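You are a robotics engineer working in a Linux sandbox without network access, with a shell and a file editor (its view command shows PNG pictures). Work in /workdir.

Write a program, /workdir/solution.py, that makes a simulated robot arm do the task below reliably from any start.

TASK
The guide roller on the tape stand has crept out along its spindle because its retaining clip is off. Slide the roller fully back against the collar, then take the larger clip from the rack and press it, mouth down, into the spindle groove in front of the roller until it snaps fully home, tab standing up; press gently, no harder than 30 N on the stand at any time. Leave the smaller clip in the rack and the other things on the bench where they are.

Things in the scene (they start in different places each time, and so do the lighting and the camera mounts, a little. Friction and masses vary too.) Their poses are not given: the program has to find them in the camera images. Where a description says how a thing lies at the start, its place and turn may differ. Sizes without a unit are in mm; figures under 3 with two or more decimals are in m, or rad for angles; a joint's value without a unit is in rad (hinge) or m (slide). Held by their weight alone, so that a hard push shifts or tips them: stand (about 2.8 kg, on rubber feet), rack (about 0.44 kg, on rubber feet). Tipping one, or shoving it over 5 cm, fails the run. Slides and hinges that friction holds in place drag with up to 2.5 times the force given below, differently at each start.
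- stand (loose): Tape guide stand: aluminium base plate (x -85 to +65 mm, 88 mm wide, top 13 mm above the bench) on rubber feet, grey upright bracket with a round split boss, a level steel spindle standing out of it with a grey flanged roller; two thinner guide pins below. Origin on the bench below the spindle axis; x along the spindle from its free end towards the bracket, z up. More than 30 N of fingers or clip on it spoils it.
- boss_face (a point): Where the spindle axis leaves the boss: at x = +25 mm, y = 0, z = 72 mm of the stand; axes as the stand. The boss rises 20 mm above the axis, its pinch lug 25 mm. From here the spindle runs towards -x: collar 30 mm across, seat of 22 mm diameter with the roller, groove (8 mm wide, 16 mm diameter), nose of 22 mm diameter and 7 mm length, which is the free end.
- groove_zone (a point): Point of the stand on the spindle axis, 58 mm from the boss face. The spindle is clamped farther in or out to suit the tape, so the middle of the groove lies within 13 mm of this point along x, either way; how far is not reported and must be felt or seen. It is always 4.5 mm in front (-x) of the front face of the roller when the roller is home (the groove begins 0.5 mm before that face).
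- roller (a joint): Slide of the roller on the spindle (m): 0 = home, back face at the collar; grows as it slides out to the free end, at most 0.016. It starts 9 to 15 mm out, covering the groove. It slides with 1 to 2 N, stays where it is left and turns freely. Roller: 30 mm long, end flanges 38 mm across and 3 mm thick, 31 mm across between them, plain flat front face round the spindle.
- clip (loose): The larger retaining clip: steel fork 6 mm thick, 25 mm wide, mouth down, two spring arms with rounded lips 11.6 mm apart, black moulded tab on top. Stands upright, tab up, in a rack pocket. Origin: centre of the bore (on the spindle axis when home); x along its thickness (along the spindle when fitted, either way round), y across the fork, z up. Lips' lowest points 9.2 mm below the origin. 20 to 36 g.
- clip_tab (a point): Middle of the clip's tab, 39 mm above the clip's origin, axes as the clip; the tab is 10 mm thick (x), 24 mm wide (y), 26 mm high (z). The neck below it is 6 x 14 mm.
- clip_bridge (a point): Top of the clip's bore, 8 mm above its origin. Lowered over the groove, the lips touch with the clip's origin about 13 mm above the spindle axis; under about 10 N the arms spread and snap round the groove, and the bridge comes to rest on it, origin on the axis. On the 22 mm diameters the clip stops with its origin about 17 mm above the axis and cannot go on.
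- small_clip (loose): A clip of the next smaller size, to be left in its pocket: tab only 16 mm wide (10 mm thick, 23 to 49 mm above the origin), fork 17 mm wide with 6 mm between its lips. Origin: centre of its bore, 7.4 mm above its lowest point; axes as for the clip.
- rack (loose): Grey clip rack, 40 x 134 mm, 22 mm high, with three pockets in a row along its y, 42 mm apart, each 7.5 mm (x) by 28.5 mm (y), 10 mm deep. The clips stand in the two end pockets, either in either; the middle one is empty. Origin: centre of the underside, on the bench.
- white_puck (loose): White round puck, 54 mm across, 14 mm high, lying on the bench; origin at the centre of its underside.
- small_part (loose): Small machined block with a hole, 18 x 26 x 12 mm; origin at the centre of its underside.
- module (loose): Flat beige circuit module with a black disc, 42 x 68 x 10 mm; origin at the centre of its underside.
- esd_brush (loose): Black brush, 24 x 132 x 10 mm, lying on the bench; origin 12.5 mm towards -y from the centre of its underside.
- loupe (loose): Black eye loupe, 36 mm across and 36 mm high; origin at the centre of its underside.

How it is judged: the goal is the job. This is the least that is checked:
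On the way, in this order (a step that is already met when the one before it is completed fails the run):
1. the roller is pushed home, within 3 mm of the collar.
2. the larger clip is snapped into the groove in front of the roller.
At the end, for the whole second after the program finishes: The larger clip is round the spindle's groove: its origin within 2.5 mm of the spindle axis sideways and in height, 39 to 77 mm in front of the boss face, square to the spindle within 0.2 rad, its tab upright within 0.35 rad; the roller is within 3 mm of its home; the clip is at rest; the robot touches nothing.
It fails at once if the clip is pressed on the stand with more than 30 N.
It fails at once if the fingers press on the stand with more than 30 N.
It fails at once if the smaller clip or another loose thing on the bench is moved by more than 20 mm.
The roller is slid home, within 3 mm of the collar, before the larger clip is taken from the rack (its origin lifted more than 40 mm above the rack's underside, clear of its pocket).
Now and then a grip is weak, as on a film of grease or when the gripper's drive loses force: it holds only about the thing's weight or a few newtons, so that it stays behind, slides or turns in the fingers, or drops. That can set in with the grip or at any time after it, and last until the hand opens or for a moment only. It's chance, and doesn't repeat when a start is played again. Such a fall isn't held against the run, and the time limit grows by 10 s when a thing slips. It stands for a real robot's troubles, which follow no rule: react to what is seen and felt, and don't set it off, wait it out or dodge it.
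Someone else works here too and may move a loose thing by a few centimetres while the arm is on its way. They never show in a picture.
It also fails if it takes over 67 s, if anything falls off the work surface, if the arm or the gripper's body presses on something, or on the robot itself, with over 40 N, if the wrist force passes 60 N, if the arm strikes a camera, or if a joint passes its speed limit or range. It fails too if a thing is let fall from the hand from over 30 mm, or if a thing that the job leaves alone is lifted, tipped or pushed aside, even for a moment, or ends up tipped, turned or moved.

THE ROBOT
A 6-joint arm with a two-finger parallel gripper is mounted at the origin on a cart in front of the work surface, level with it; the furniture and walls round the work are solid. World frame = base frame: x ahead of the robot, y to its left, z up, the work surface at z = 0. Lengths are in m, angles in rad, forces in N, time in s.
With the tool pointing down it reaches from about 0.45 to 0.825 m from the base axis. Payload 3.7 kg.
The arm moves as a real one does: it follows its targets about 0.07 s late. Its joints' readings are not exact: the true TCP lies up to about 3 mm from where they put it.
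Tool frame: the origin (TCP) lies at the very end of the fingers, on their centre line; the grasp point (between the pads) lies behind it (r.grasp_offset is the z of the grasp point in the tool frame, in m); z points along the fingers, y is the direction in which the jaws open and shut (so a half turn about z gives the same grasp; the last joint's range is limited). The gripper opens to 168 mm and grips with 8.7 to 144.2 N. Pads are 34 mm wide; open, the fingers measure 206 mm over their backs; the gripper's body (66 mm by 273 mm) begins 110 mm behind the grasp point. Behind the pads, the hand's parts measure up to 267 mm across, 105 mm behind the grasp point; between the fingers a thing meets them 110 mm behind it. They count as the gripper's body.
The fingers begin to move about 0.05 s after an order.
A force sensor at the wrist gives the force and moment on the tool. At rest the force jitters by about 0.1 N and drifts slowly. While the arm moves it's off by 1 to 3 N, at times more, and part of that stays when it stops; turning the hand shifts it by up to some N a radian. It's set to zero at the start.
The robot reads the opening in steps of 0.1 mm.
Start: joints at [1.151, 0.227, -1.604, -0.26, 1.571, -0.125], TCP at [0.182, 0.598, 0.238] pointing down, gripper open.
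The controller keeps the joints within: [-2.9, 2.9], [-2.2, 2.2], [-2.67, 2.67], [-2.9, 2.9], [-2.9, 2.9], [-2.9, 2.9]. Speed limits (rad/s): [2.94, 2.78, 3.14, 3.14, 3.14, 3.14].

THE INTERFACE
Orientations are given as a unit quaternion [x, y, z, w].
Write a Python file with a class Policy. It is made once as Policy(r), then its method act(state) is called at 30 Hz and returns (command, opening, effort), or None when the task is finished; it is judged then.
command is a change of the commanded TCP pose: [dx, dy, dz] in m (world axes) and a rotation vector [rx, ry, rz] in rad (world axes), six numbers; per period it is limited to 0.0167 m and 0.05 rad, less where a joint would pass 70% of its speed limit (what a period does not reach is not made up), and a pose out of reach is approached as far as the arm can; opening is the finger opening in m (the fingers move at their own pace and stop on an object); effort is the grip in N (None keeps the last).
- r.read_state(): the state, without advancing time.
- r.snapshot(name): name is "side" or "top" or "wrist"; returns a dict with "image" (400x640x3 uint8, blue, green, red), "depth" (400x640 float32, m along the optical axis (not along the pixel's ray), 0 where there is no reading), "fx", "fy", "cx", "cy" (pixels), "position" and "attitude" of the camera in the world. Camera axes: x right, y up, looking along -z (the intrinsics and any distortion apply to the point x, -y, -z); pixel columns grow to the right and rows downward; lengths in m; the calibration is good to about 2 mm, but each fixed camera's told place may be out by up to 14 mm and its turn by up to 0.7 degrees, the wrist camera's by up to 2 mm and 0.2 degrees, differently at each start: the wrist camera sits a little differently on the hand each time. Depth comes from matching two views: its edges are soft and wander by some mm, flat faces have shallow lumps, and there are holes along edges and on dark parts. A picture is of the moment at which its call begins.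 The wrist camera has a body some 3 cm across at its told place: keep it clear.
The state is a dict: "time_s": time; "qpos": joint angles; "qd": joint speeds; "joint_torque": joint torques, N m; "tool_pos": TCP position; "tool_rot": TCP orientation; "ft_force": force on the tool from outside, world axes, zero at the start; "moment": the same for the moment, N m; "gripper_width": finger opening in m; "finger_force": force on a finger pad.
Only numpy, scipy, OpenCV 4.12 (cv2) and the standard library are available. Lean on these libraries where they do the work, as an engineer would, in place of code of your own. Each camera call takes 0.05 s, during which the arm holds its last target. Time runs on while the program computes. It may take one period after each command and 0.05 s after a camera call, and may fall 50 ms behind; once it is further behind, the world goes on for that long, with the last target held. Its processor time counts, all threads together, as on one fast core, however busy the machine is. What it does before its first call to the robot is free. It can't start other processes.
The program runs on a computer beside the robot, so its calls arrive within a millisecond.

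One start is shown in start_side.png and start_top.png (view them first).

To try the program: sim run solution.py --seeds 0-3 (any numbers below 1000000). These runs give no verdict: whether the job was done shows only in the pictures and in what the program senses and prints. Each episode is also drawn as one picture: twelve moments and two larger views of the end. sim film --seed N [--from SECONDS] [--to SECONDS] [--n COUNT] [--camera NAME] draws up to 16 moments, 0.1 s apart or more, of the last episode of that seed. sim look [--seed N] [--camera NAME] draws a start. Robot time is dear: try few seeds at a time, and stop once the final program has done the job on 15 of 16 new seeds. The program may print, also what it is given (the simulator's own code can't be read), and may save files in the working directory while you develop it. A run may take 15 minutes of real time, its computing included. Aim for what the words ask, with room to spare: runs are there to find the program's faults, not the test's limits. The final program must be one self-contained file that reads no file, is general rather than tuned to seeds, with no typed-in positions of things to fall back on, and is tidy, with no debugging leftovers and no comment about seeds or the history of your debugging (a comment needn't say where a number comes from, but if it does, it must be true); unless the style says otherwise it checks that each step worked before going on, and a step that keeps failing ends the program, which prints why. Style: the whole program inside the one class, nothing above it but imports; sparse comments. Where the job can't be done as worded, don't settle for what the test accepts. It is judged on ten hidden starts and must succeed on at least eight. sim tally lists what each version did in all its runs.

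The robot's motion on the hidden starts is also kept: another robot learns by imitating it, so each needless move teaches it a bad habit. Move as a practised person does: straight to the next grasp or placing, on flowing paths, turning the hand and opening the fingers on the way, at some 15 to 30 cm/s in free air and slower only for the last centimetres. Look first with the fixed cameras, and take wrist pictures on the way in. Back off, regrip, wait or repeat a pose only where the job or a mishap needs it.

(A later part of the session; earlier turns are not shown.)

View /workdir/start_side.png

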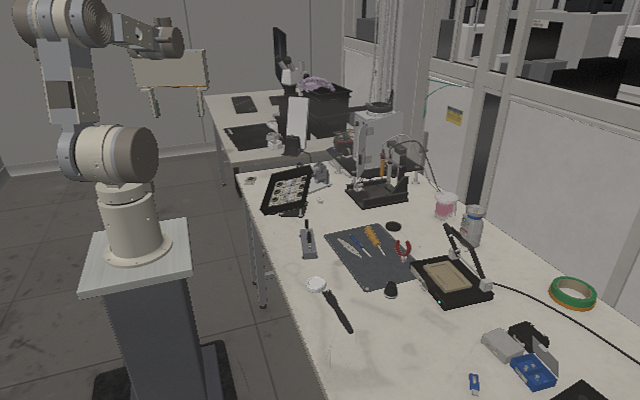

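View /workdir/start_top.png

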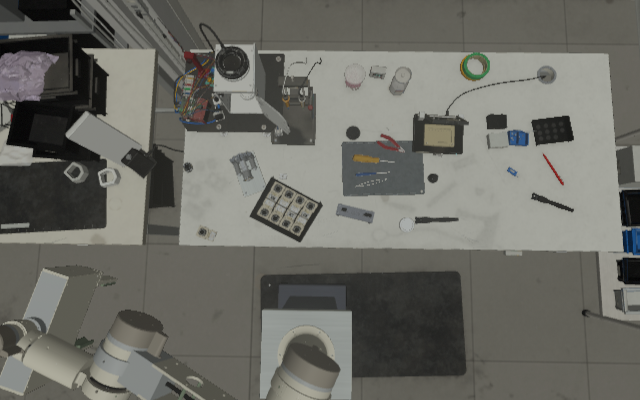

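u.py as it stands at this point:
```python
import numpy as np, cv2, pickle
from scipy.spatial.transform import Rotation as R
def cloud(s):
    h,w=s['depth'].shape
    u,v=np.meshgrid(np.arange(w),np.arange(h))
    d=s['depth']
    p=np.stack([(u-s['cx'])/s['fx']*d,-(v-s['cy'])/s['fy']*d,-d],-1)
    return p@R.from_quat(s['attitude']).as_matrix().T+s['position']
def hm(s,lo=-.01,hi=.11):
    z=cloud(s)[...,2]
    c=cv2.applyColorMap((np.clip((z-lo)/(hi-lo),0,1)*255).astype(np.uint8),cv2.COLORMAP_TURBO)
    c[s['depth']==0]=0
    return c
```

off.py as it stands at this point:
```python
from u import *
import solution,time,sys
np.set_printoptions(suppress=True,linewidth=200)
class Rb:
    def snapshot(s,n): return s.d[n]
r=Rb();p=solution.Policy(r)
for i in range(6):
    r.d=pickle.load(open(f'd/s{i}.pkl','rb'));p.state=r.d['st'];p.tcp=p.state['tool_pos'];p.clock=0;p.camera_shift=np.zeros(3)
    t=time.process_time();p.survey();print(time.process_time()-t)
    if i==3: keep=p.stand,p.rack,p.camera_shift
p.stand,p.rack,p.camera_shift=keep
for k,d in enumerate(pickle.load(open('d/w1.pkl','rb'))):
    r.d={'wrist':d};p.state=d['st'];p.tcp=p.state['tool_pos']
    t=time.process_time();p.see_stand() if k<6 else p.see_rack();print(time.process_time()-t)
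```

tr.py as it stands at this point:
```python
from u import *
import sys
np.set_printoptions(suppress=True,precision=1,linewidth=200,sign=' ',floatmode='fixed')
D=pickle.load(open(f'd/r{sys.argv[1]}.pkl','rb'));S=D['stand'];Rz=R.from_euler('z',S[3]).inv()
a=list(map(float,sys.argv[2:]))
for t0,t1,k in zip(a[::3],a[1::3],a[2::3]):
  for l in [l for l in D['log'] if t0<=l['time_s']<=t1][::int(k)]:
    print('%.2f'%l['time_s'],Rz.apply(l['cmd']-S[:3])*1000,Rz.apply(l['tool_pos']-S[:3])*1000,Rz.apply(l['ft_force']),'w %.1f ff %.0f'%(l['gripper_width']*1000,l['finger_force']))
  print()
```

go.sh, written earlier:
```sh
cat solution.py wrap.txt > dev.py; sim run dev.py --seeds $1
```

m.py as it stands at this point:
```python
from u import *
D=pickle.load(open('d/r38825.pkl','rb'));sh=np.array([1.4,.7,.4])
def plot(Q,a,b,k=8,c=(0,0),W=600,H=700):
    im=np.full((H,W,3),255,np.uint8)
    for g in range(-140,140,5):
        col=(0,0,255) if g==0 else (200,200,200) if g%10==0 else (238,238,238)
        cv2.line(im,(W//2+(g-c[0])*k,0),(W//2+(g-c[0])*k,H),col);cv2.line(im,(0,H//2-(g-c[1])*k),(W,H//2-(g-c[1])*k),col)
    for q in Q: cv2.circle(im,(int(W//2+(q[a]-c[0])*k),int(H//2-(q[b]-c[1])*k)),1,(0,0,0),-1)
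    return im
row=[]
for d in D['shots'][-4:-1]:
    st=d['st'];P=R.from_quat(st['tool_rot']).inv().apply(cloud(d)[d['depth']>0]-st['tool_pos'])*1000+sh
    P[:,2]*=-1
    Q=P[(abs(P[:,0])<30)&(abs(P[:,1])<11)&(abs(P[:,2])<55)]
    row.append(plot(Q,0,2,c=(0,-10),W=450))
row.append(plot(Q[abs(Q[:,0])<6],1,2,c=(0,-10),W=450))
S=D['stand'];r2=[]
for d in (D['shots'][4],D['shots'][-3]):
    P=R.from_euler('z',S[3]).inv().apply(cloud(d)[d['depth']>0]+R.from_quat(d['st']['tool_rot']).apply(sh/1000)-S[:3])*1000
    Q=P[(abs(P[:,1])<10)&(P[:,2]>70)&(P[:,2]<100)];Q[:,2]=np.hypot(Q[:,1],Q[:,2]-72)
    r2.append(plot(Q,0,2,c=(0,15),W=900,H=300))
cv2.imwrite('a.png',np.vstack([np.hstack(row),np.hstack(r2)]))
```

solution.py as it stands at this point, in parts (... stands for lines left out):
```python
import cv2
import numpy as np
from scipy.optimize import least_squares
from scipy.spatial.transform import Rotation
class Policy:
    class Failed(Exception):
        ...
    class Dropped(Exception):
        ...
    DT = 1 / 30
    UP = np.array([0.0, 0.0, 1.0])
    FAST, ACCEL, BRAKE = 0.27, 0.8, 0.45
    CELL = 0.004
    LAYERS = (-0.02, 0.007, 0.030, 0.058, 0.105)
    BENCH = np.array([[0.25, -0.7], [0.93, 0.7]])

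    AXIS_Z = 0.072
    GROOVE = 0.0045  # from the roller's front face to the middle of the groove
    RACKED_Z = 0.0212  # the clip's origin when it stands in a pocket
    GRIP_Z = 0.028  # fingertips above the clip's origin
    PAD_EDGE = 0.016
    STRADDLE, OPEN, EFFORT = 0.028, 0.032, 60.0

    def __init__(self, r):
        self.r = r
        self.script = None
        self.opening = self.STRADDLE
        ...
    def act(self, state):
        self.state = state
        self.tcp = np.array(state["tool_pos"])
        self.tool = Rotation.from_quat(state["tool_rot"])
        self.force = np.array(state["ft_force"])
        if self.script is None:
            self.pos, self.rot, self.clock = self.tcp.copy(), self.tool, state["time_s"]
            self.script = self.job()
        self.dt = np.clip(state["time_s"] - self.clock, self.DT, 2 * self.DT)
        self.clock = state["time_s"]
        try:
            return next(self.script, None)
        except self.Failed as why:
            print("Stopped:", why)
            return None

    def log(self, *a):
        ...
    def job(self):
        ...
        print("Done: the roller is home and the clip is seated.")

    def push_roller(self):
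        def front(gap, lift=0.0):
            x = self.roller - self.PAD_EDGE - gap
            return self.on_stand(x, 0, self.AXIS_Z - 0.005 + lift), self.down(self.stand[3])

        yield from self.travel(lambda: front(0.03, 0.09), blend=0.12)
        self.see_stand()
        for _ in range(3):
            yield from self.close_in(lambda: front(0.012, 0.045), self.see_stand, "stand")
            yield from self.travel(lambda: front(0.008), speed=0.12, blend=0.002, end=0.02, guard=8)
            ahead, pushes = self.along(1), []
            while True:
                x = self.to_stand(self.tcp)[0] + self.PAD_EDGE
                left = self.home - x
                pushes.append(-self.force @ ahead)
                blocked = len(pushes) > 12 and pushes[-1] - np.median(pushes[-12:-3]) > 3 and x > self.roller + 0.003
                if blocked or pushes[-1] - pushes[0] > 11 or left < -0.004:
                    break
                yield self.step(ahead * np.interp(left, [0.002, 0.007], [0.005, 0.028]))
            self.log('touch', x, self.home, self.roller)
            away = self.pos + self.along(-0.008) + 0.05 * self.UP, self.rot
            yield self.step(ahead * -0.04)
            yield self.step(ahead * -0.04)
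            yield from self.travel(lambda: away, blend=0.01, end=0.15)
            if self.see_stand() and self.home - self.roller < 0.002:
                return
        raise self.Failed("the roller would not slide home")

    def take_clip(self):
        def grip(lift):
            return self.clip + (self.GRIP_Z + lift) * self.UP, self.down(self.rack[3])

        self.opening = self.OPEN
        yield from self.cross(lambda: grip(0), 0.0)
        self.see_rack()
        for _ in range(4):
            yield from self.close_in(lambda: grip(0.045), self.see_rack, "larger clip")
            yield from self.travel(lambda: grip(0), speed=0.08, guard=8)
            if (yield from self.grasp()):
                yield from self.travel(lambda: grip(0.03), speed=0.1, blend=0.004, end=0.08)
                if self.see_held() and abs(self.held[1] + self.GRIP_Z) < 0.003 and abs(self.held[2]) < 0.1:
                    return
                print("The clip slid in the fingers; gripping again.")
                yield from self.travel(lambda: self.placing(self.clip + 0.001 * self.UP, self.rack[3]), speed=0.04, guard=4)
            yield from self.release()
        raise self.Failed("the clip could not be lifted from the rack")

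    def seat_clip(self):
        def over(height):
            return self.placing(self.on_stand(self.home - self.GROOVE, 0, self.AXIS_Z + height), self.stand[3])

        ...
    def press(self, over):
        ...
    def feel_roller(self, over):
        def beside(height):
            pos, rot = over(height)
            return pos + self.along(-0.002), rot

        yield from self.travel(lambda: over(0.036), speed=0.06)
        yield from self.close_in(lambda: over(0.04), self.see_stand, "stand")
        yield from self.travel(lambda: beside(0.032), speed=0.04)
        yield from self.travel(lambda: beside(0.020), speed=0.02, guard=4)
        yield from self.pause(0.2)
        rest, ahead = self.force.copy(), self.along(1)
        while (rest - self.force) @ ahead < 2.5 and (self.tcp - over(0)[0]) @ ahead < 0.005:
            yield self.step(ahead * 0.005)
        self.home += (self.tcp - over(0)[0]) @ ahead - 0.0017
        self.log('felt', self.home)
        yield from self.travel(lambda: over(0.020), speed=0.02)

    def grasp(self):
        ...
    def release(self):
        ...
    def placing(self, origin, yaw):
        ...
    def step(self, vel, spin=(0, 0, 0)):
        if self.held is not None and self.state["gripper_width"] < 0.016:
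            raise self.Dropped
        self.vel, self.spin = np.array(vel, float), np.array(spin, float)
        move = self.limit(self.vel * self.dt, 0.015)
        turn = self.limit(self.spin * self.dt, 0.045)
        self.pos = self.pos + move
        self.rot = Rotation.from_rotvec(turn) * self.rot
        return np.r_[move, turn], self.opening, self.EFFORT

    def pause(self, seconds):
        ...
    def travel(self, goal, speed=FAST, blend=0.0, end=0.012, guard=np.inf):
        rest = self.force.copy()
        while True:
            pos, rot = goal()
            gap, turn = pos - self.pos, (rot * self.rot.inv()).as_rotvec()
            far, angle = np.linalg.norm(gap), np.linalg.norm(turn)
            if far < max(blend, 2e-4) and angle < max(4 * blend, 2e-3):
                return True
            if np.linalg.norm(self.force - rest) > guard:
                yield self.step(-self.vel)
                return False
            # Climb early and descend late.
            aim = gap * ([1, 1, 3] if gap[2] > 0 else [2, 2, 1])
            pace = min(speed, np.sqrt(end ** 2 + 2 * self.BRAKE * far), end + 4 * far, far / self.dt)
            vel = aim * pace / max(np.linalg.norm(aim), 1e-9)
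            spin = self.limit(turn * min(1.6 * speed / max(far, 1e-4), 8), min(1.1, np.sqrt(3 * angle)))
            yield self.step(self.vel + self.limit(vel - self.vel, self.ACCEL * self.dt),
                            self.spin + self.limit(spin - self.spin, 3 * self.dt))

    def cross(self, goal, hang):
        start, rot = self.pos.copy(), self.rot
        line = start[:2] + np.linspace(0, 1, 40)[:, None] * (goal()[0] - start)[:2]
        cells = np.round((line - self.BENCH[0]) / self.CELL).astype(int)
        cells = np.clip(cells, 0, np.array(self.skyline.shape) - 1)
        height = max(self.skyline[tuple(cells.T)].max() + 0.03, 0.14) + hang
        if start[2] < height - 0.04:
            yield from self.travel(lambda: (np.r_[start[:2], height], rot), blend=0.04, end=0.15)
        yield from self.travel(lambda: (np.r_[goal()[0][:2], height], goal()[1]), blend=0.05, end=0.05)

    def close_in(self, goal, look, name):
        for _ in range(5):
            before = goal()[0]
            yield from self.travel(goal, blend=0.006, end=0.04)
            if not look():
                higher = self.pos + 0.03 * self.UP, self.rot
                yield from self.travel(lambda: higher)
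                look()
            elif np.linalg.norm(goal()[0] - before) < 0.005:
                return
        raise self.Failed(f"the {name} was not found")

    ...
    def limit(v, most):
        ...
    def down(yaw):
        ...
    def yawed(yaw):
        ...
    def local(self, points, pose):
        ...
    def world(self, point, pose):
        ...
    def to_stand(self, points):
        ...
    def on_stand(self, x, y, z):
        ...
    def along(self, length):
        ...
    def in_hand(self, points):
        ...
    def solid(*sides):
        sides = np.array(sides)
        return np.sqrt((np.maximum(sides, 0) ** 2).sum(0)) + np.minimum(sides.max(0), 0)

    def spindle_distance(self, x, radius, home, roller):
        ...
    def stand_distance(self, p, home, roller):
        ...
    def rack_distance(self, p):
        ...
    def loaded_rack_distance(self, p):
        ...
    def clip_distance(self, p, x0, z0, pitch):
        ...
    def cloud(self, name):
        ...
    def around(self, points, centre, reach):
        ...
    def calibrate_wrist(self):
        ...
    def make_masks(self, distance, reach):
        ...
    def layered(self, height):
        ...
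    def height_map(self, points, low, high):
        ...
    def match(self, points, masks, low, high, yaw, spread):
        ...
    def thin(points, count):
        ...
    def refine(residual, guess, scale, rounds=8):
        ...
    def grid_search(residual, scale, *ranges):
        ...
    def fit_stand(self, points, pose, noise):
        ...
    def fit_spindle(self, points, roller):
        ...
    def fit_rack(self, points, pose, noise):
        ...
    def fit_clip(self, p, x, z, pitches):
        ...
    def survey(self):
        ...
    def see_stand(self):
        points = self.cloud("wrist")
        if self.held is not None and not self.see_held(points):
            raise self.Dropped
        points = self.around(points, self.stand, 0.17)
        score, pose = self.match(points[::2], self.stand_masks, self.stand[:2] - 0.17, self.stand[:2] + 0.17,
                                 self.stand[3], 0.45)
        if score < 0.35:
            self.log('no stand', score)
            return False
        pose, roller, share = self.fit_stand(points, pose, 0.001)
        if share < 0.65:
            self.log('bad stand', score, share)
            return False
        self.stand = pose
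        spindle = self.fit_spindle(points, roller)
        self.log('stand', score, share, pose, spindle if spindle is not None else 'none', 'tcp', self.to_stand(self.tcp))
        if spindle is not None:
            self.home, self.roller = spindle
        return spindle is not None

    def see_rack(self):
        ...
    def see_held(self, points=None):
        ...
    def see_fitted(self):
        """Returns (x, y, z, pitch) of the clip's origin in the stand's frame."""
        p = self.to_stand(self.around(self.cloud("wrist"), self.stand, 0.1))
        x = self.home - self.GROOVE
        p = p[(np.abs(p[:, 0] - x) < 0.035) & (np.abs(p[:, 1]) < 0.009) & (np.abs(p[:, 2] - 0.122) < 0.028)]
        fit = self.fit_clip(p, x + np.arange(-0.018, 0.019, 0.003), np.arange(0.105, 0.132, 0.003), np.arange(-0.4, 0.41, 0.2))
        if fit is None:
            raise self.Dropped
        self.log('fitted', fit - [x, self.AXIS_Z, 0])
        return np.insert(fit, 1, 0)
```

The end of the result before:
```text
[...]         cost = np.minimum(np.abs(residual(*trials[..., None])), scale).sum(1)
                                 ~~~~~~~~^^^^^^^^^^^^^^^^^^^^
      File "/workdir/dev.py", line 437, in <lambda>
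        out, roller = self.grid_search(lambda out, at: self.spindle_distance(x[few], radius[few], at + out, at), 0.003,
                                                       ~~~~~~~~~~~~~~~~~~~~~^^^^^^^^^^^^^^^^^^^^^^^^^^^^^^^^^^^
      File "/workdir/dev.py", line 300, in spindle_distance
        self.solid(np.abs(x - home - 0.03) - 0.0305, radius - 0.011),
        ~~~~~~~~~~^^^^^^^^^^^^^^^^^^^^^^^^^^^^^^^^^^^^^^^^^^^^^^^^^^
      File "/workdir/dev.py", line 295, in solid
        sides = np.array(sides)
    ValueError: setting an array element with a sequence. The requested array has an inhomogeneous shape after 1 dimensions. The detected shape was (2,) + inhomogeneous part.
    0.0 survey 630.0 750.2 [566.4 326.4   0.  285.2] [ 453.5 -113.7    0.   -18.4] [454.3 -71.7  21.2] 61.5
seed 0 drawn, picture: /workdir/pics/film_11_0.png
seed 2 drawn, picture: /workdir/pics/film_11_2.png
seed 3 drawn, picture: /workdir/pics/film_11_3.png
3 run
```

```bash
cd /workdir; sed -i 's/sides = np.array(sides)/sides = np.array(np.broadcast_arrays(*sides))/' solution.py
cat > off.py <<'E'
from u import *
import solution,time,sys
np.set_printoptions(suppress=True,linewidth=200)
class Rb:
    def snapshot(s,n): return s.q.pop(0)
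r=Rb();p=solution.Policy(r)
def use(*ds):
    r.q=list(ds);st=ds[0]['st'];p.state=st;p.tcp=st['tool_pos'];p.tool=R.from_quat(st['tool_rot']);p.clock=st['time_s']
def T(f):
    t=time.process_time();x=f();print('    ->',x,round(time.process_time()-t,3))
if __name__=='__main__':
    S=pickle.load(open('d/r38825.pkl','rb'))['shots']
    use(S[0],S[1]);T(p.survey)
    for d in S[2:6]: use(d);T(p.see_stand)
    for d in S[6:9]: use(d);T(p.see_rack)
    use(S[9]);T(p.see_held)
    for d in S[10:12]: use(d);T(p.see_stand)
    p.held=None;use(S[12]);T(p.see_fitted)
E
OMP_NUM_THREADS=1 OPENBLAS_NUM_THREADS=1 python3 off.py
```

```text
0.0 survey 655.4 756.0 [546.  286.4   0.  460. ] [ 453.8 -219.9    0.  -692.6] [ 427.  -252.2   21.2] 29.6
    -> None 0.788
1.96 stand 675.5 866.7 [551.8 268.5  -2.1 482.3] [-19.7 -32.1] tcp [-107.3  170.2  180. ]
    -> True 0.064
2.38 stand 759.5 857.1 [551.1 268.5  -1.8 482.6] [-19.3 -31.4] tcp [-86.9  66.5 160.1]
    -> True 0.064
2.49 stand 761.6 860.0 [551.  268.5  -1.7 485.6] [-19.3 -31.3] tcp [-83.8  43.6 154.4]
    -> True 0.065
5.71 stand 675.8 877.1 [551.1 268.6  -1.4 479.4] [-20.1 -20.2] tcp [-48.7   1.1 109.4]
    -> True 0.073
7.62 rack 793.8 [ 459.9 -233.8   -1.4 -710.4] 0.4 -42.1 22.7 [ 0.6 21.1 -4.7] tcp [  1.4  57.7 152.1]
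    -> True 0.043
8.01 rack 727.9 [ 459.9 -233.9   -1.2 -702.9] -0.1 -42.8 21.6 [-0.5 21.1 10. ] tcp [  1.3   9.1 125. ]
    -> True 0.039
8.39 rack 595.5 [ 460.1 -234.1   -1.  -706.9] 0.1 -42.7 22.8 [-0.2 21.1  9.1] tcp [ 1.5  1.7 74.5]
    -> True 0.041
10.24 held [ -1.4 -31.1  10.8]
    -> True 0.028
12.26 held [ -1.2 -31.2   3.8]
12.26 stand 749.8 868.6 [551.  268.9  -1.4 478.5] [-20.3 -20.5] tcp [-50.7 -34.7 194.3]
    -> True 0.075
13.01 held [ -0.8 -31.2  -4.4]
13.01 stand 570.6 855.2 [550.8 268.2  -1.4 482.4] [-19.1 -19.7] tcp [-24.    0.1 137.7]
    -> True 0.077
17.49 fitted [-0.1  0.   0.2]
    -> [-0.02367959  0.          0.07202557  0.00016072] 0.021
```

```bash
cd /workdir; sh go.sh 0,2,3,4 2>&1
```

```text
seed 0: ran (15.87 s, 0.56 s of it while the program computed)
  peaks (forces smoothed over 0.04 s; joint_speed as a share of its limit): {'wrist_N': 11.85, 'joint_speed': 0.3}
  printed:
    0.0 survey 673.7 747.9 [629.4 262.7   0.  187.6] [ 534.2 -143.9    0.  -139.5] [ 540.1 -102.3   21.2] 61.0
    2.33 stand 602.7 875.2 [612.  262.6  -2.6 208.2] [-30.6 -45.4] tcp [-148.5  106.2  202.3]
    3.08 stand 773.3 903.8 [616.5 263.5  -1.6 211.3] [-35.9 -50.2] tcp [-78.4   0.4 120.1]
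    4.83 touch -36.3 -35.9 -50.2
    5.22 stand 727.2 896.2 [616.4 263.2  -1.6 213.5] [-35.7 -35.7] tcp [-61.8  -0.2  98.7]
    6.61 rack 737.3 [ 525.  -141.3   -1.9 -142.2] -0.1 42.5 23.1 [-0.1 21.5  0.1] tcp [ 12.8  58.4 143.6]
    7.19 rack 612.0 [ 525.1 -142.    -1.5 -137.3] 0.3 41.4 20.3 [-0.2 21.6 12.3] tcp [-2.8 -6.5 79.3]
    8.38 grasp 23.5 60.0
    8.71 held [ -0.6 -28.4  11.9]
    10.46 held [ -0.5 -28.5  14. ]
    10.46 stand 798.5 898.1 [615.7 263.7  -1.4 209.7] [-35.  -35.2] tcp [-60.6 -61.5 209.6]
    10.94 held [ -0.5 -28.5   8.7]
    10.94 stand 678.4 895.2 [616.2 263.4  -1.6 211.3] [-35.2 -35.9] tcp [-38.    6.2 155.5]
    13.53 pressed [0.7 0.  0.1] 9.9
    13.79 fitted [  1.3   0.5 -17.1]
    Done: the roller is home and the clip is seated.
    saved 39837
seed 2: ran (18.69 s, 0.62 s of it while the program computed)
  peaks (forces smoothed over 0.04 s; joint_speed as a share of its limit): {'wrist_N': 13.1, 'joint_speed': 0.36}; upsets: ['stand was moved 19 mm at 2.7 s']
  printed:
    0.0 survey 650.0 717.1 [632.6 306.9   0.    6.7] [ 471.  -140.4    0.  -617. ] [ 446.7 -174.6   21.2] 42.9
    2.29 stand 563.6 886.7 [614.9 301.1  -2.   13.9] [-16.3 -26.8] tcp [-160.6   87.1  202.6]
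    3.04 stand 806.2 876.2 [635.1 292.9  -1.7  11.2] [-20.2 -30.6] tcp [-75.5   8.6 122.8]
    3.26 stand 756.6 881.9 [635.4 292.8  -1.7  12.5] [-20.2 -30.7] tcp [-68.3   6.6 115.6]
    4.38 touch -25.5 -20.2 -30.7
    4.78 stand 698.2 880.0 [635.  292.8  -1.6   9.7] [-20. -23.] tcp [-49.2  -0.5  99.6]
    4.78 stand 719.9 886.7 [634.9 292.7  -1.6  11.8] [-20.2 -23.1] tcp [-49.1  -0.4  99.7]
    6.64 touch -20.6 -20.2 -23.1
    7.04 stand 685.8 868.6 [635.1 292.9  -1.5   7. ] [-20.2 -20.6] tcp [-45.5  -1.1  98.8]
    8.93 rack 688.0 [ 456.4 -141.5   -1.7 -590.5] -0.2 -41.4 23.3 [-0.  21.7 -3.9] tcp [ 32.7  61.  139.5]
    9.44 rack 635.0 [ 457.4 -140.7   -1.5 -591.1] -0.2 -42.9 21.2 [-0.2 21.4  0.3] tcp [-3.2 -5.2 84.7]
    10.62 grasp 23.5 60.0
    10.96 held [ -0.5 -28.5  12.1]
    13.24 held [ -0.3 -28.6   7. ]
    13.24 stand 824.6 861.9 [634.3 293.2  -1.9   9.2] [-20.2 -19.8] tcp [-46.4 -59.1 207.5]
    13.72 held [ -0.4 -28.7  11.9]
    13.72 stand 627.6 865.7 [634.7 292.4  -1.7  10.6] [-20.  -20.3] tcp [-23.5   7.3 153.5]
    16.34 pressed [0.7 0.4 0.1] 8.8
    16.61 fitted [  1.5   0.4 -15.2]
    Done: the roller is home and the clip is seated.
    saved 38154
seed 3: ran (15.61 s, 0.59 s of it while the program computed)
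  peaks (forces smoothed over 0.04 s; joint_speed as a share of its limit): {'wrist_N': 9.39, 'joint_speed': 0.38}; upsets: ['stand was moved 25 mm at 1.9 s']
  printed:
    0.0 survey 630.0 750.2 [566.4 326.4   0.  285.2] [ 453.5 -113.7    0.   -18.4] [454.3 -71.7  21.2] 61.5
    2.09 stand 645.0 888.6 [550.9 356.7  -2.7 290. ] [-32.  -45.8] tcp [-141.9   73.8  205.6]
    2.77 stand 755.6 909.5 [550.8 357.   -1.9 297. ] [-32.2 -45.5] tcp [-74.6   0.1 119. ]
    4.36 touch -33.2 -32.2 -45.5
    4.76 stand 693.5 899.0 [550.6 356.8  -1.7 293.8] [-32.  -32.4] tcp [-58.5  -0.5  98.5]
    6.34 rack 603.2 [ 448.9 -101.1   -2.2  -30.7] 0.4 42.3 24.0 [ 0.4 21.5 -0.9] tcp [ 10.5  45.1 126.4]
    6.89 rack 606.8 [ 449.2 -100.7   -1.8  -32.1] -0.2 41.3 20.8 [-1.2 21.8 26.8] tcp [-2.3 -7.9 77.2]
    8.07 grasp 23.5 60.0
    8.41 held [ -0.7 -28.4  10.4]
    10.29 held [ -0.4 -28.4   3. ]
    10.29 stand 785.7 867.6 [550.1 357.4  -2.  292.4] [-32.5 -32.4] tcp [-63.  -57.2 191. ]
    10.71 held [ -0.9 -28.4  14. ]
    10.71 stand 667.8 894.3 [550.5 356.9  -1.9 295.1] [-32.5 -32.8] tcp [-38.1   0.7 154.6]
    13.26 pressed [0.6 0.2 0.5] 8.1
    13.53 fitted [  2.1   0.7 -24.9]
    Done: the roller is home and the clip is seated.
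    saved 39586
seed 4: ran (19.96 s, 0.59 s of it while the program computed)
  peaks (forces smoothed over 0.04 s; joint_speed as a share of its limit): {'wrist_N': 10.78, 'joint_speed': 0.29}
  printed:
    0.0 survey 641.5 741.5 [596.7 297.2   0.  173.2] [ 479.8 -176.7    0.   213.1] [ 488.7 -217.8   21.2] 36.8
    2.19 stand 541.0 885.7 [594.9 289.9  -2.1 180.2] [-35.5 -47.3] tcp [-164.8  109.3  204.1]
    2.98 stand 794.8 913.3 [598.5 290.8  -1.6 190.4] [-39.3 -51.1] tcp [-79.7   0.7 120.6]
    4.03 touch -47.9 -39.3 -51.1
    4.42 stand 742.3 908.6 [598.4 290.7  -1.4 191.6] [-39.2 -45.9] tcp [-71.8  -0.3  98.9]
    4.42 stand 749.5 923.8 [598.7 290.8  -1.5 188.5] [-39.4 -46.3] tcp [-72.1  -0.5  99. ]
    5.96 touch -42.6 -39.4 -46.3
    6.36 stand 728.5 903.8 [598.4 290.6  -1.5 184.3] [-39.3 -41.1] tcp [-67.   -0.8  98.7]
    8.28 rack 590.1 [ 485.7 -182.3   -1.2  266.3] 0.6 -41.3 23.5 [ 0.5 20.9  2. ] tcp [ -2.9  67.  139.4]
    8.79 rack 646.2 [ 485.7 -182.1   -0.8  270.4] -0.0 -42.1 22.2 [-0.7 21.  18. ] tcp [ 0.5 -6.2 82.6]
    9.97 grasp 23.5 60.0
    10.31 held [ -0.7 -29.1  11.3]
    12.62 held [ -0.9 -29.1  14.9]
    12.62 stand 811.1 891.4 [598.1 291.   -1.4 186.6] [-39.4 -41.4] tcp [-61.3 -57.7 206. ]
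    13.11 held [ -0.8 -29.2   8.9]
    13.11 stand 681.8 900.0 [598.1 290.8  -1.4 189.3] [-39.1 -41.1] tcp [-41.9   7.  153.8]
    13.86 pressed [ 0.3  0.3 25.6] 6.0
    The clip missed the groove; feeling for the roller.
    14.29 held [ -0.6 -29.2   8.2]
    14.29 stand 662.9 903.8 [598.3 290.6  -1.4 186. ] [-39.3 -41.1] tcp [-42.8   0.4 137.6]
    15.81 felt -41.2
    17.61 pressed [ 0.3  0.  -0.1] 9.0
    17.88 fitted [  0.9   0.2 -10. ]
    Done: the roller is home and the clip is seated.
    saved 39178
seed 0 drawn, picture: /workdir/pics/film_15_0.png
seed 2 drawn, picture: /workdir/pics/film_15_2.png
seed 3 drawn, picture: /workdir/pics/film_15_3.png
seed 4 drawn, picture: /workdir/pics/film_15_4.png
4 run
```

```bash
cd /workdir; cat > pl.py <<'E'
from u import *
import sys
out=[]
for key in sys.argv[1:]:
    D=pickle.load(open(f'd/r{key}.pkl','rb'));L=D['log']
    t=np.array([l['time_s'] for l in L]);P=np.array([l['tool_pos'] for l in L]);F=np.array([np.linalg.norm(l['ft_force']) for l in L])
    v=np.linalg.norm(np.gradient(P,t,axis=0),axis=1)
    im=np.full((420,1700,3),255,np.uint8);k=1100/t[-1]
    for s in range(int(t[-1])+1): cv2.line(im,(int(s*k),0),(int(s*k),400),(230,230,230));cv2.putText(im,str(s),(int(s*k),415),0,.4,(0,0,0))
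    for y in (0,100,200,300,400): cv2.line(im,(0,y),(1100,y),(230,230,230))
    pl=lambda x,y,c:cv2.polylines(im,[np.c_[x,y].astype(np.int32)],False,c,1,cv2.LINE_AA)
    pl(t*k,400-v*1000,(255,0,0));pl(t*k,400-F*10,(0,0,255));pl(t*k,400-P[:,2]*1000,(0,150,0))
    pl(1100+(0.45-P[:,1])*800,400-P[:,2]*800,(0,0,0));pl(1100+(0.45-P[:,1])*800,200-(P[:,0]-.42)*800,(150,0,150))
    out.append(im)
cv2.imwrite('a.png',np.vstack(out))
E
python3 pl.py 39837 39586; python3 tr.py 39178 3.3 4.1 1
```

View /workdir/a.png

```text
3.33 [-75.0  -0.2  77.2] [-75.3   1.1  87.1] [ 0.7  0.0 -0.9] w 28.0 ff 0
3.36 [-75.0  -0.2  75.1] [-75.5   1.1  83.2] [ 0.5  0.6 -0.9] w 28.0 ff 0
3.39 [-74.9  -0.2  73.3] [-75.5   1.1  80.1] [ 0.8  0.6 -1.2] w 28.0 ff 0
3.42 [-74.9  -0.2  71.8] [-75.5   1.0  77.6] [ 0.9  0.1 -1.3] w 28.0 ff 0
3.46 [-74.9  -0.2  70.5] [-75.3   1.0  75.6] [ 0.6  0.2 -1.0] w 28.0 ff 0
3.49 [-74.9  -0.2  69.3] [-75.1   0.9  74.1] [ 0.2  0.8 -0.7] w 28.0 ff 0
3.52 [-74.9  -0.2  68.3] [-74.8   0.9  72.8] [ 0.0  0.6 -0.2] w 28.0 ff 0
3.56 [-74.0  -0.2  68.3] [-74.6   0.8  71.8] [ 0.4  0.5 -0.0] w 28.0 ff 0
3.59 [-73.0  -0.2  68.3] [-74.4   0.7  70.9] [ 0.3  0.7 -0.1] w 28.0 ff 0
3.62 [-72.1  -0.2  68.3] [-74.3   0.6  70.1] [ 0.1  0.8  0.6] w 28.0 ff 0
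3.66 [-71.2  -0.2  68.3] [-74.2   0.5  69.5] [-1.1  0.6 -1.9] w 28.0 ff 0
3.69 [-70.2  -0.2  68.3] [-73.4   0.4  69.4] [-0.6  0.4 -0.7] w 28.0 ff 0
3.73 [-69.3  -0.2  68.3] [-72.2   0.4  69.6] [ 0.1  0.3  0.5] w 28.0 ff 0
3.76 [-68.4  -0.2  68.3] [-70.9   0.4  69.9] [ 0.1  0.9  0.3] w 28.0 ff 0
3.79 [-67.4  -0.2  68.3] [-69.7   0.4  70.1] [ 0.4  0.8  0.3] w 28.0 ff 0
3.83 [-66.5  -0.2  68.3] [-68.5   0.4  70.2] [ 0.3  0.5  0.4] w 28.0 ff 0
3.86 [-65.6  -0.2  68.3] [-67.5   0.3  70.2] [ 0.1  0.5  0.3] w 28.0 ff 0
3.89 [-64.6  -0.2  68.3] [-66.7   0.3  70.0] [-3.4  0.6  0.3] w 28.0 ff 2
3.92 [-63.7  -0.2  68.3] [-66.1   0.2  69.7] [-3.7  0.6  0.1] w 28.0 ff 2
3.96 [-62.8  -0.2  68.3] [-65.4   0.2  69.4] [-3.9  0.1  0.1] w 28.0 ff 2
3.99 [-61.8  -0.2  68.3] [-64.6   0.2  69.2] [-3.9 -0.2  0.2] w 28.0 ff 2
4.03 [-63.2  -0.2  68.3] [-63.7   0.2  69.1] [-3.9 -0.2  0.1] w 28.0 ff 2
4.06 [-64.5  -0.2  68.3] [-62.7   0.2  69.1] [-2.9  0.1  0.4] w 28.0 ff 2
4.09 [-65.7  -0.2  69.2] [-62.2   0.2  69.0] [-0.6  0.3  1.7] w 28.0 ff 2
```

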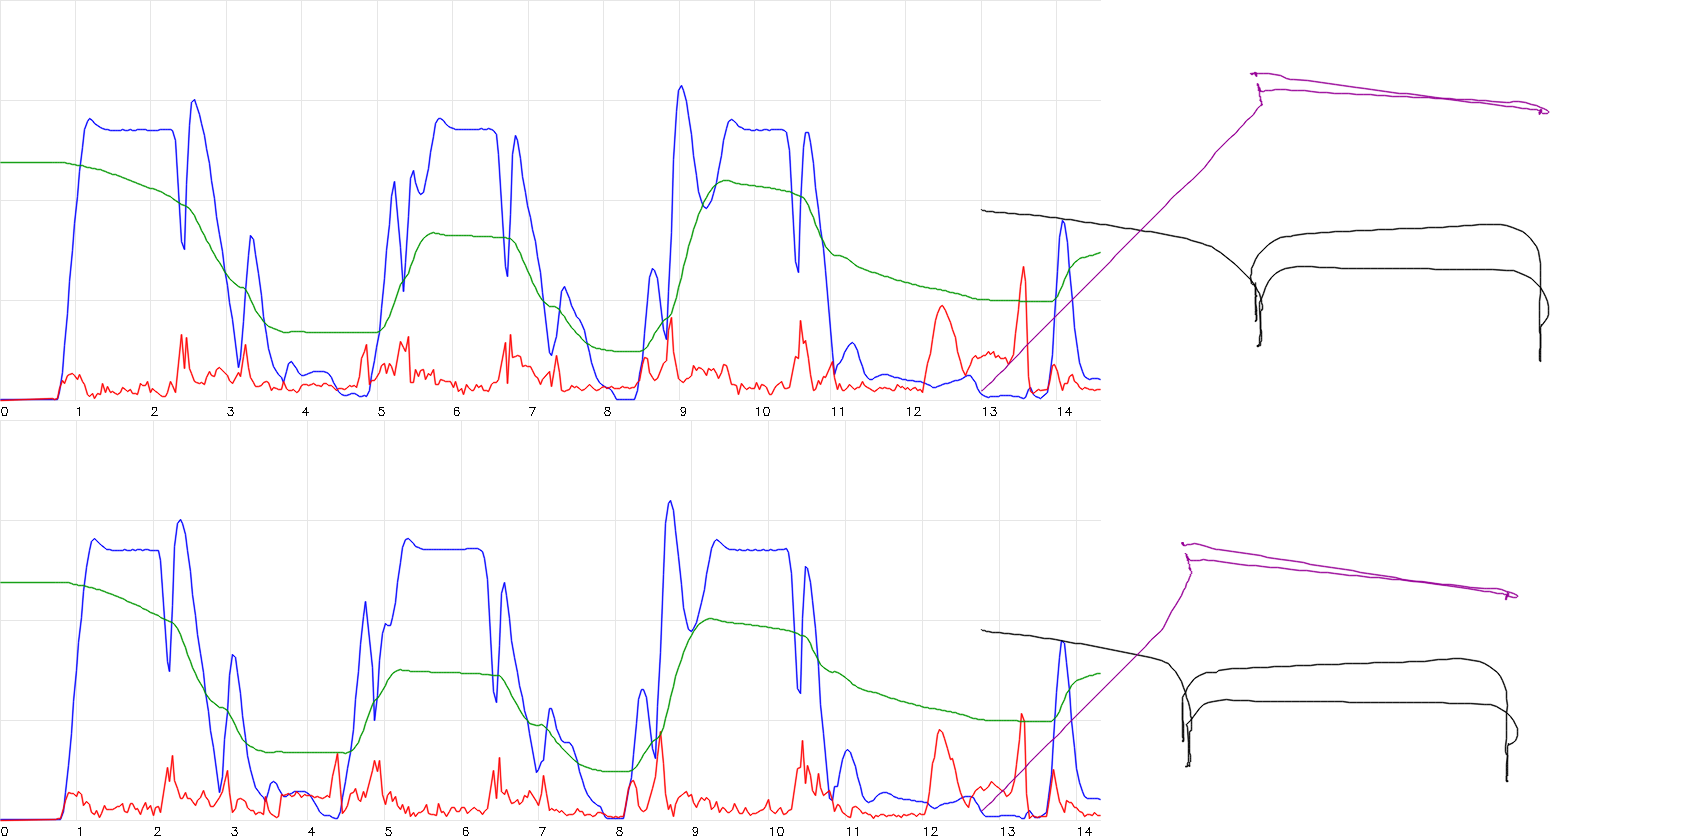

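```bash
cd /workdir; python3 - <<'E'
s=open('solution.py').read()
def rep(a,b,n=1):
    global s
    assert s.count(a)>=1,a
    s=s.replace(a,b)
rep('''        self.dt = np.clip(state["time_s"] - self.clock, self.DT, 2 * self.DT)
''','''        self.dt = self.DT
''')
rep('PAD_EDGE = 0.016','PAD_EDGE = 0.0165')
rep('''blend=0.12)
        self.see_stand()
''','''blend=0.12)
        yield from self.glance(self.see_stand)
''')
a=s.index("            ahead, pushes = self.along(1), []");b=s.index("            self.log('touch'")
s=s[:a]+'''            ahead, pushes = self.along(1), []
            while True:
                x = self.to_stand(self.tcp)[0] + self.PAD_EDGE
                left = self.home - x
                pushes.append(-self.force @ ahead)
                drag = np.median(pushes[-12:])
                if pushes[-1] > (drag + 3 if left < 0.0012 else pushes[0] + 9) or left < -0.004:
                    break
                yield self.step(ahead * np.interp(left, [0.002, 0.007], [0.005, 0.028]))
'''+s[b:]
rep("if self.see_stand() and self.home - self.roller < 0.002:","if (yield from self.glance(self.see_stand)) and self.home - self.roller < 0.0013:")
rep('''        self.see_rack()
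        for''','''        yield from self.glance(self.see_rack)
        for''')
rep('''                if self.see_held() and abs(self.held[1]''','''                seen = yield from self.glance(self.see_held)
                if seen and abs(self.held[1]''')
rep('''0.04)
        self.see_stand()
''','''0.04)
        yield from self.glance(self.see_stand)
''')
rep('''            return self.placing(self.on_stand(self.home - self.GROOVE, 0,''','''            return self.placing(self.on_stand(self.groove, 0,''')
rep("        self.home += (self.tcp","        self.groove += (self.tcp")
rep("self.log('felt', self.home)","self.log('felt', self.groove)")
rep("x = self.home - self.GROOVE","x = self.groove")
rep('''            self.home, self.roller = spindle
''','''            self.home, self.roller = spindle
            self.groove = spindle.mean() - self.GROOVE
''')
rep("@ ahead < 2.5 and","@ ahead < 6 and")
rep('''            if not look():
''','''            if not (yield from self.glance(look)):
''')
a=s.index("            # Climb early");b=s.index("    def cross")
s=s[:a]+'''            # Climb early and descend late.
            aim = gap * ([1, 1, 3] if gap[2] > 0 else [2, 2, 1])
            vel = aim * min(speed, self.braking(far, end)) / max(np.linalg.norm(aim), 1e-9)
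            if abs(gap[2]) > 0.02:
                vel[:2] = self.limit(vel[:2], self.braking(np.linalg.norm(gap[:2]), 0.01))
            change = np.r_[self.limit((vel - self.vel)[:2], self.ACCEL * self.dt),
                           self.limit((vel - self.vel)[2:], 0.7 * self.ACCEL * self.dt)]
            spin = self.limit(turn * min(1.6 * speed / max(far, 1e-4), 8), min(1.1, np.sqrt(3 * angle)))
            yield self.step(self.vel + change, self.spin + self.limit(spin - self.spin, 3 * self.dt))

    def braking(self, far, end):
        return min(np.sqrt(end ** 2 + 2 * self.BRAKE * far), end + 4 * far, far / self.dt)

    def glance(self, look):
        """Takes a picture in passing; longer steps before and after make up for the arm's hold."""
        self.dt = self.DT + 0.025
        yield self.step(self.vel, self.spin)
        self.dt = self.DT + 0.025
        return look()

'''+s[b:]
rep("self.limit(self.vel * self.dt, 0.015)","self.limit(self.vel * self.dt, 0.016)")
rep("blend=0.05, end=0.05)","blend=0.065, end=0.02)")
open('solution.py','w').write(s)
E
sh go.sh 4-11 2>&1 | grep -v -e ' stand ' -e ' rack ' -e drawn -e survey
```

```text
seed 4: ran (16.92 s, 0.57 s of it while the program computed)
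  peaks (forces smoothed over 0.04 s; joint_speed as a share of its limit): {'wrist_N': 11.6, 'joint_speed': 0.29}
  printed:
    4.67 touch -39.5 -39.3 -51.1
    8.75 grasp 23.5 60.0
    9.12 held [ -0.5 -29.3  12.3]
    11.37 held [ -0.5 -29.2   9.8]
    11.95 held [ -0.8 -29.2  17.1]
    14.5 pressed [ 0.5  0.2 -0.1] 10.0
    14.77 fitted [  1.4   0.2 -21.2]
    Done: the roller is home and the clip is seated.
    saved 39178
seed 5: ran (16.43 s, 0.65 s of it while the program computed)
  peaks (forces smoothed over 0.04 s; joint_speed as a share of its limit): {'wrist_N': 11.07, 'joint_speed': 0.3}
  printed:
    4.85 touch -15.3 -15.2 -24.6
    8.57 grasp 23.5 60.0
    8.93 held [ -0.4 -28.7  19. ]
    10.82 held [ -0.1 -28.9  11.2]
    11.4 held [ -0.2 -28.8  14.3]
    14.02 pressed [ 0.7  0.2 -0.2] 9.2
    14.28 fitted [  1.6   0.1 -17.3]
    Done: the roller is home and the clip is seated.
    saved 36768
seed 6: ran (17.42 s, 0.47 s of it while the program computed)
  peaks (forces smoothed over 0.04 s; joint_speed as a share of its limit): {'wrist_N': 11.2, 'joint_speed': 0.27}
  printed:
    4.64 touch -21.8 -21.8 -31.8
    8.99 grasp 23.5 60.0
    9.36 held [ -0.3 -28.4   7. ]
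    11.88 held [ -0.6 -28.4  14.4]
    12.46 held [ -0.6 -28.4  12.4]
    15.01 pressed [ 0.5  0.1 -0.1] 9.1
    15.28 fitted [ 0.6  0.3 -2.2]
    Done: the roller is home and the clip is seated.
    saved 37203
seed 7: ran (16.65 s, 0.55 s of it while the program computed)
  peaks (forces smoothed over 0.04 s; joint_speed as a share of its limit): {'wrist_N': 10.93, 'joint_speed': 0.3}
  printed:
    4.72 touch -30.6 -30.6 -44.5
    6.9 no clip 501.6 [ 475.4 -139.8   -2.2  391.1]
    8.78 grasp 23.5 60.0
    9.15 held [ -1.1 -28.5  19.4]
    11.23 held [ -0.9 -28.5  15.2]
    11.82 held [ -1.  -28.6  21.5]
    14.23 pressed [0.4 0.1 0.6] 8.1
    14.5 fitted [ 0.2  0.9 11.9]
    Done: the roller is home and the clip is seated.
    saved 38696
seed 8: ran (17.48 s, 0.58 s of it while the program computed)
  peaks (forces smoothed over 0.04 s; joint_speed as a share of its limit): {'wrist_N': 11.89, 'joint_speed': 0.3}; upsets: ['stand was moved 16 mm at 2.9 s']
  printed:
    5.47 touch -26.4 -26.3 -39.5
    9.42 grasp 23.5 60.0
    9.78 held [ -0.3 -28.5  12.8]
    11.9 held [ -0.6 -28.6  17.1]
    12.48 held [ -0.4 -28.6  12.8]
    15.07 pressed [ 0.7  0.3 -0. ] 9.6
    15.33 fitted [ 0.5  0.4 13.5]
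    Done: the roller is home and the clip is seated.
    saved 36775
seed 9: ran (15.92 s, 0.57 s of it while the program computed)
  peaks (forces smoothed over 0.04 s; joint_speed as a share of its limit): {'wrist_N': 11.93, 'joint_speed': 0.34}; upsets: ['stand was moved 22 mm at 2.6 s']
  printed:
    5.22 touch -22.6 -22.5 -35.6
    8.59 grasp 23.5 59.9
    8.96 held [ -0.8 -28.4   6.9]
    10.44 held [ -0.9 -28.4  12.1]
    10.96 held [ -0.9 -28.5  12. ]
    13.51 pressed [0.6 0.4 0. ] 9.7
    13.78 fitted [  1.4   0.5 -17.1]
    Done: the roller is home and the clip is seated.
    saved 36957
seed 10: ran (17.69 s, 0.57 s of it while the program computed)
  peaks (forces smoothed over 0.04 s; joint_speed as a share of its limit): {'wrist_N': 11.18, 'joint_speed': 0.29}
  printed:
    4.78 touch -18.0 -18.1 -31.7
    9.19 grasp 23.5 60.0
    9.56 held [ -0.7 -29.1  18.7]
    12.14 held [ -0.7 -29.   24.2]
    12.69 held [ -0.3 -29.1  12.5]
    15.28 pressed [ 0.7  0.  -0.1] 9.3
    15.54 fitted [  1.5   0.2 -13.9]
    Done: the roller is home and the clip is seated.
    saved 38223
seed 11: ran (15.82 s, 0.54 s of it while the program computed)
  peaks (forces smoothed over 0.04 s; joint_speed as a share of its limit): {'wrist_N': 10.51, 'joint_speed': 0.33}
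  printed:
    4.47 touch -30.5 -30.1 -40.5
    8.09 grasp 23.5 60.0
    8.46 held [ -0.7 -28.9   8.5]
    10.28 held [ -0.5 -28.9   5.9]
    10.82 held [ -0.5 -29.    6.8]
    13.41 pressed [0.8 0.4 0. ] 9.4
    13.68 fitted [  1.5   0.5 -15.1]
    Done: the roller is home and the clip is seated.
    saved 36557
8 run
```

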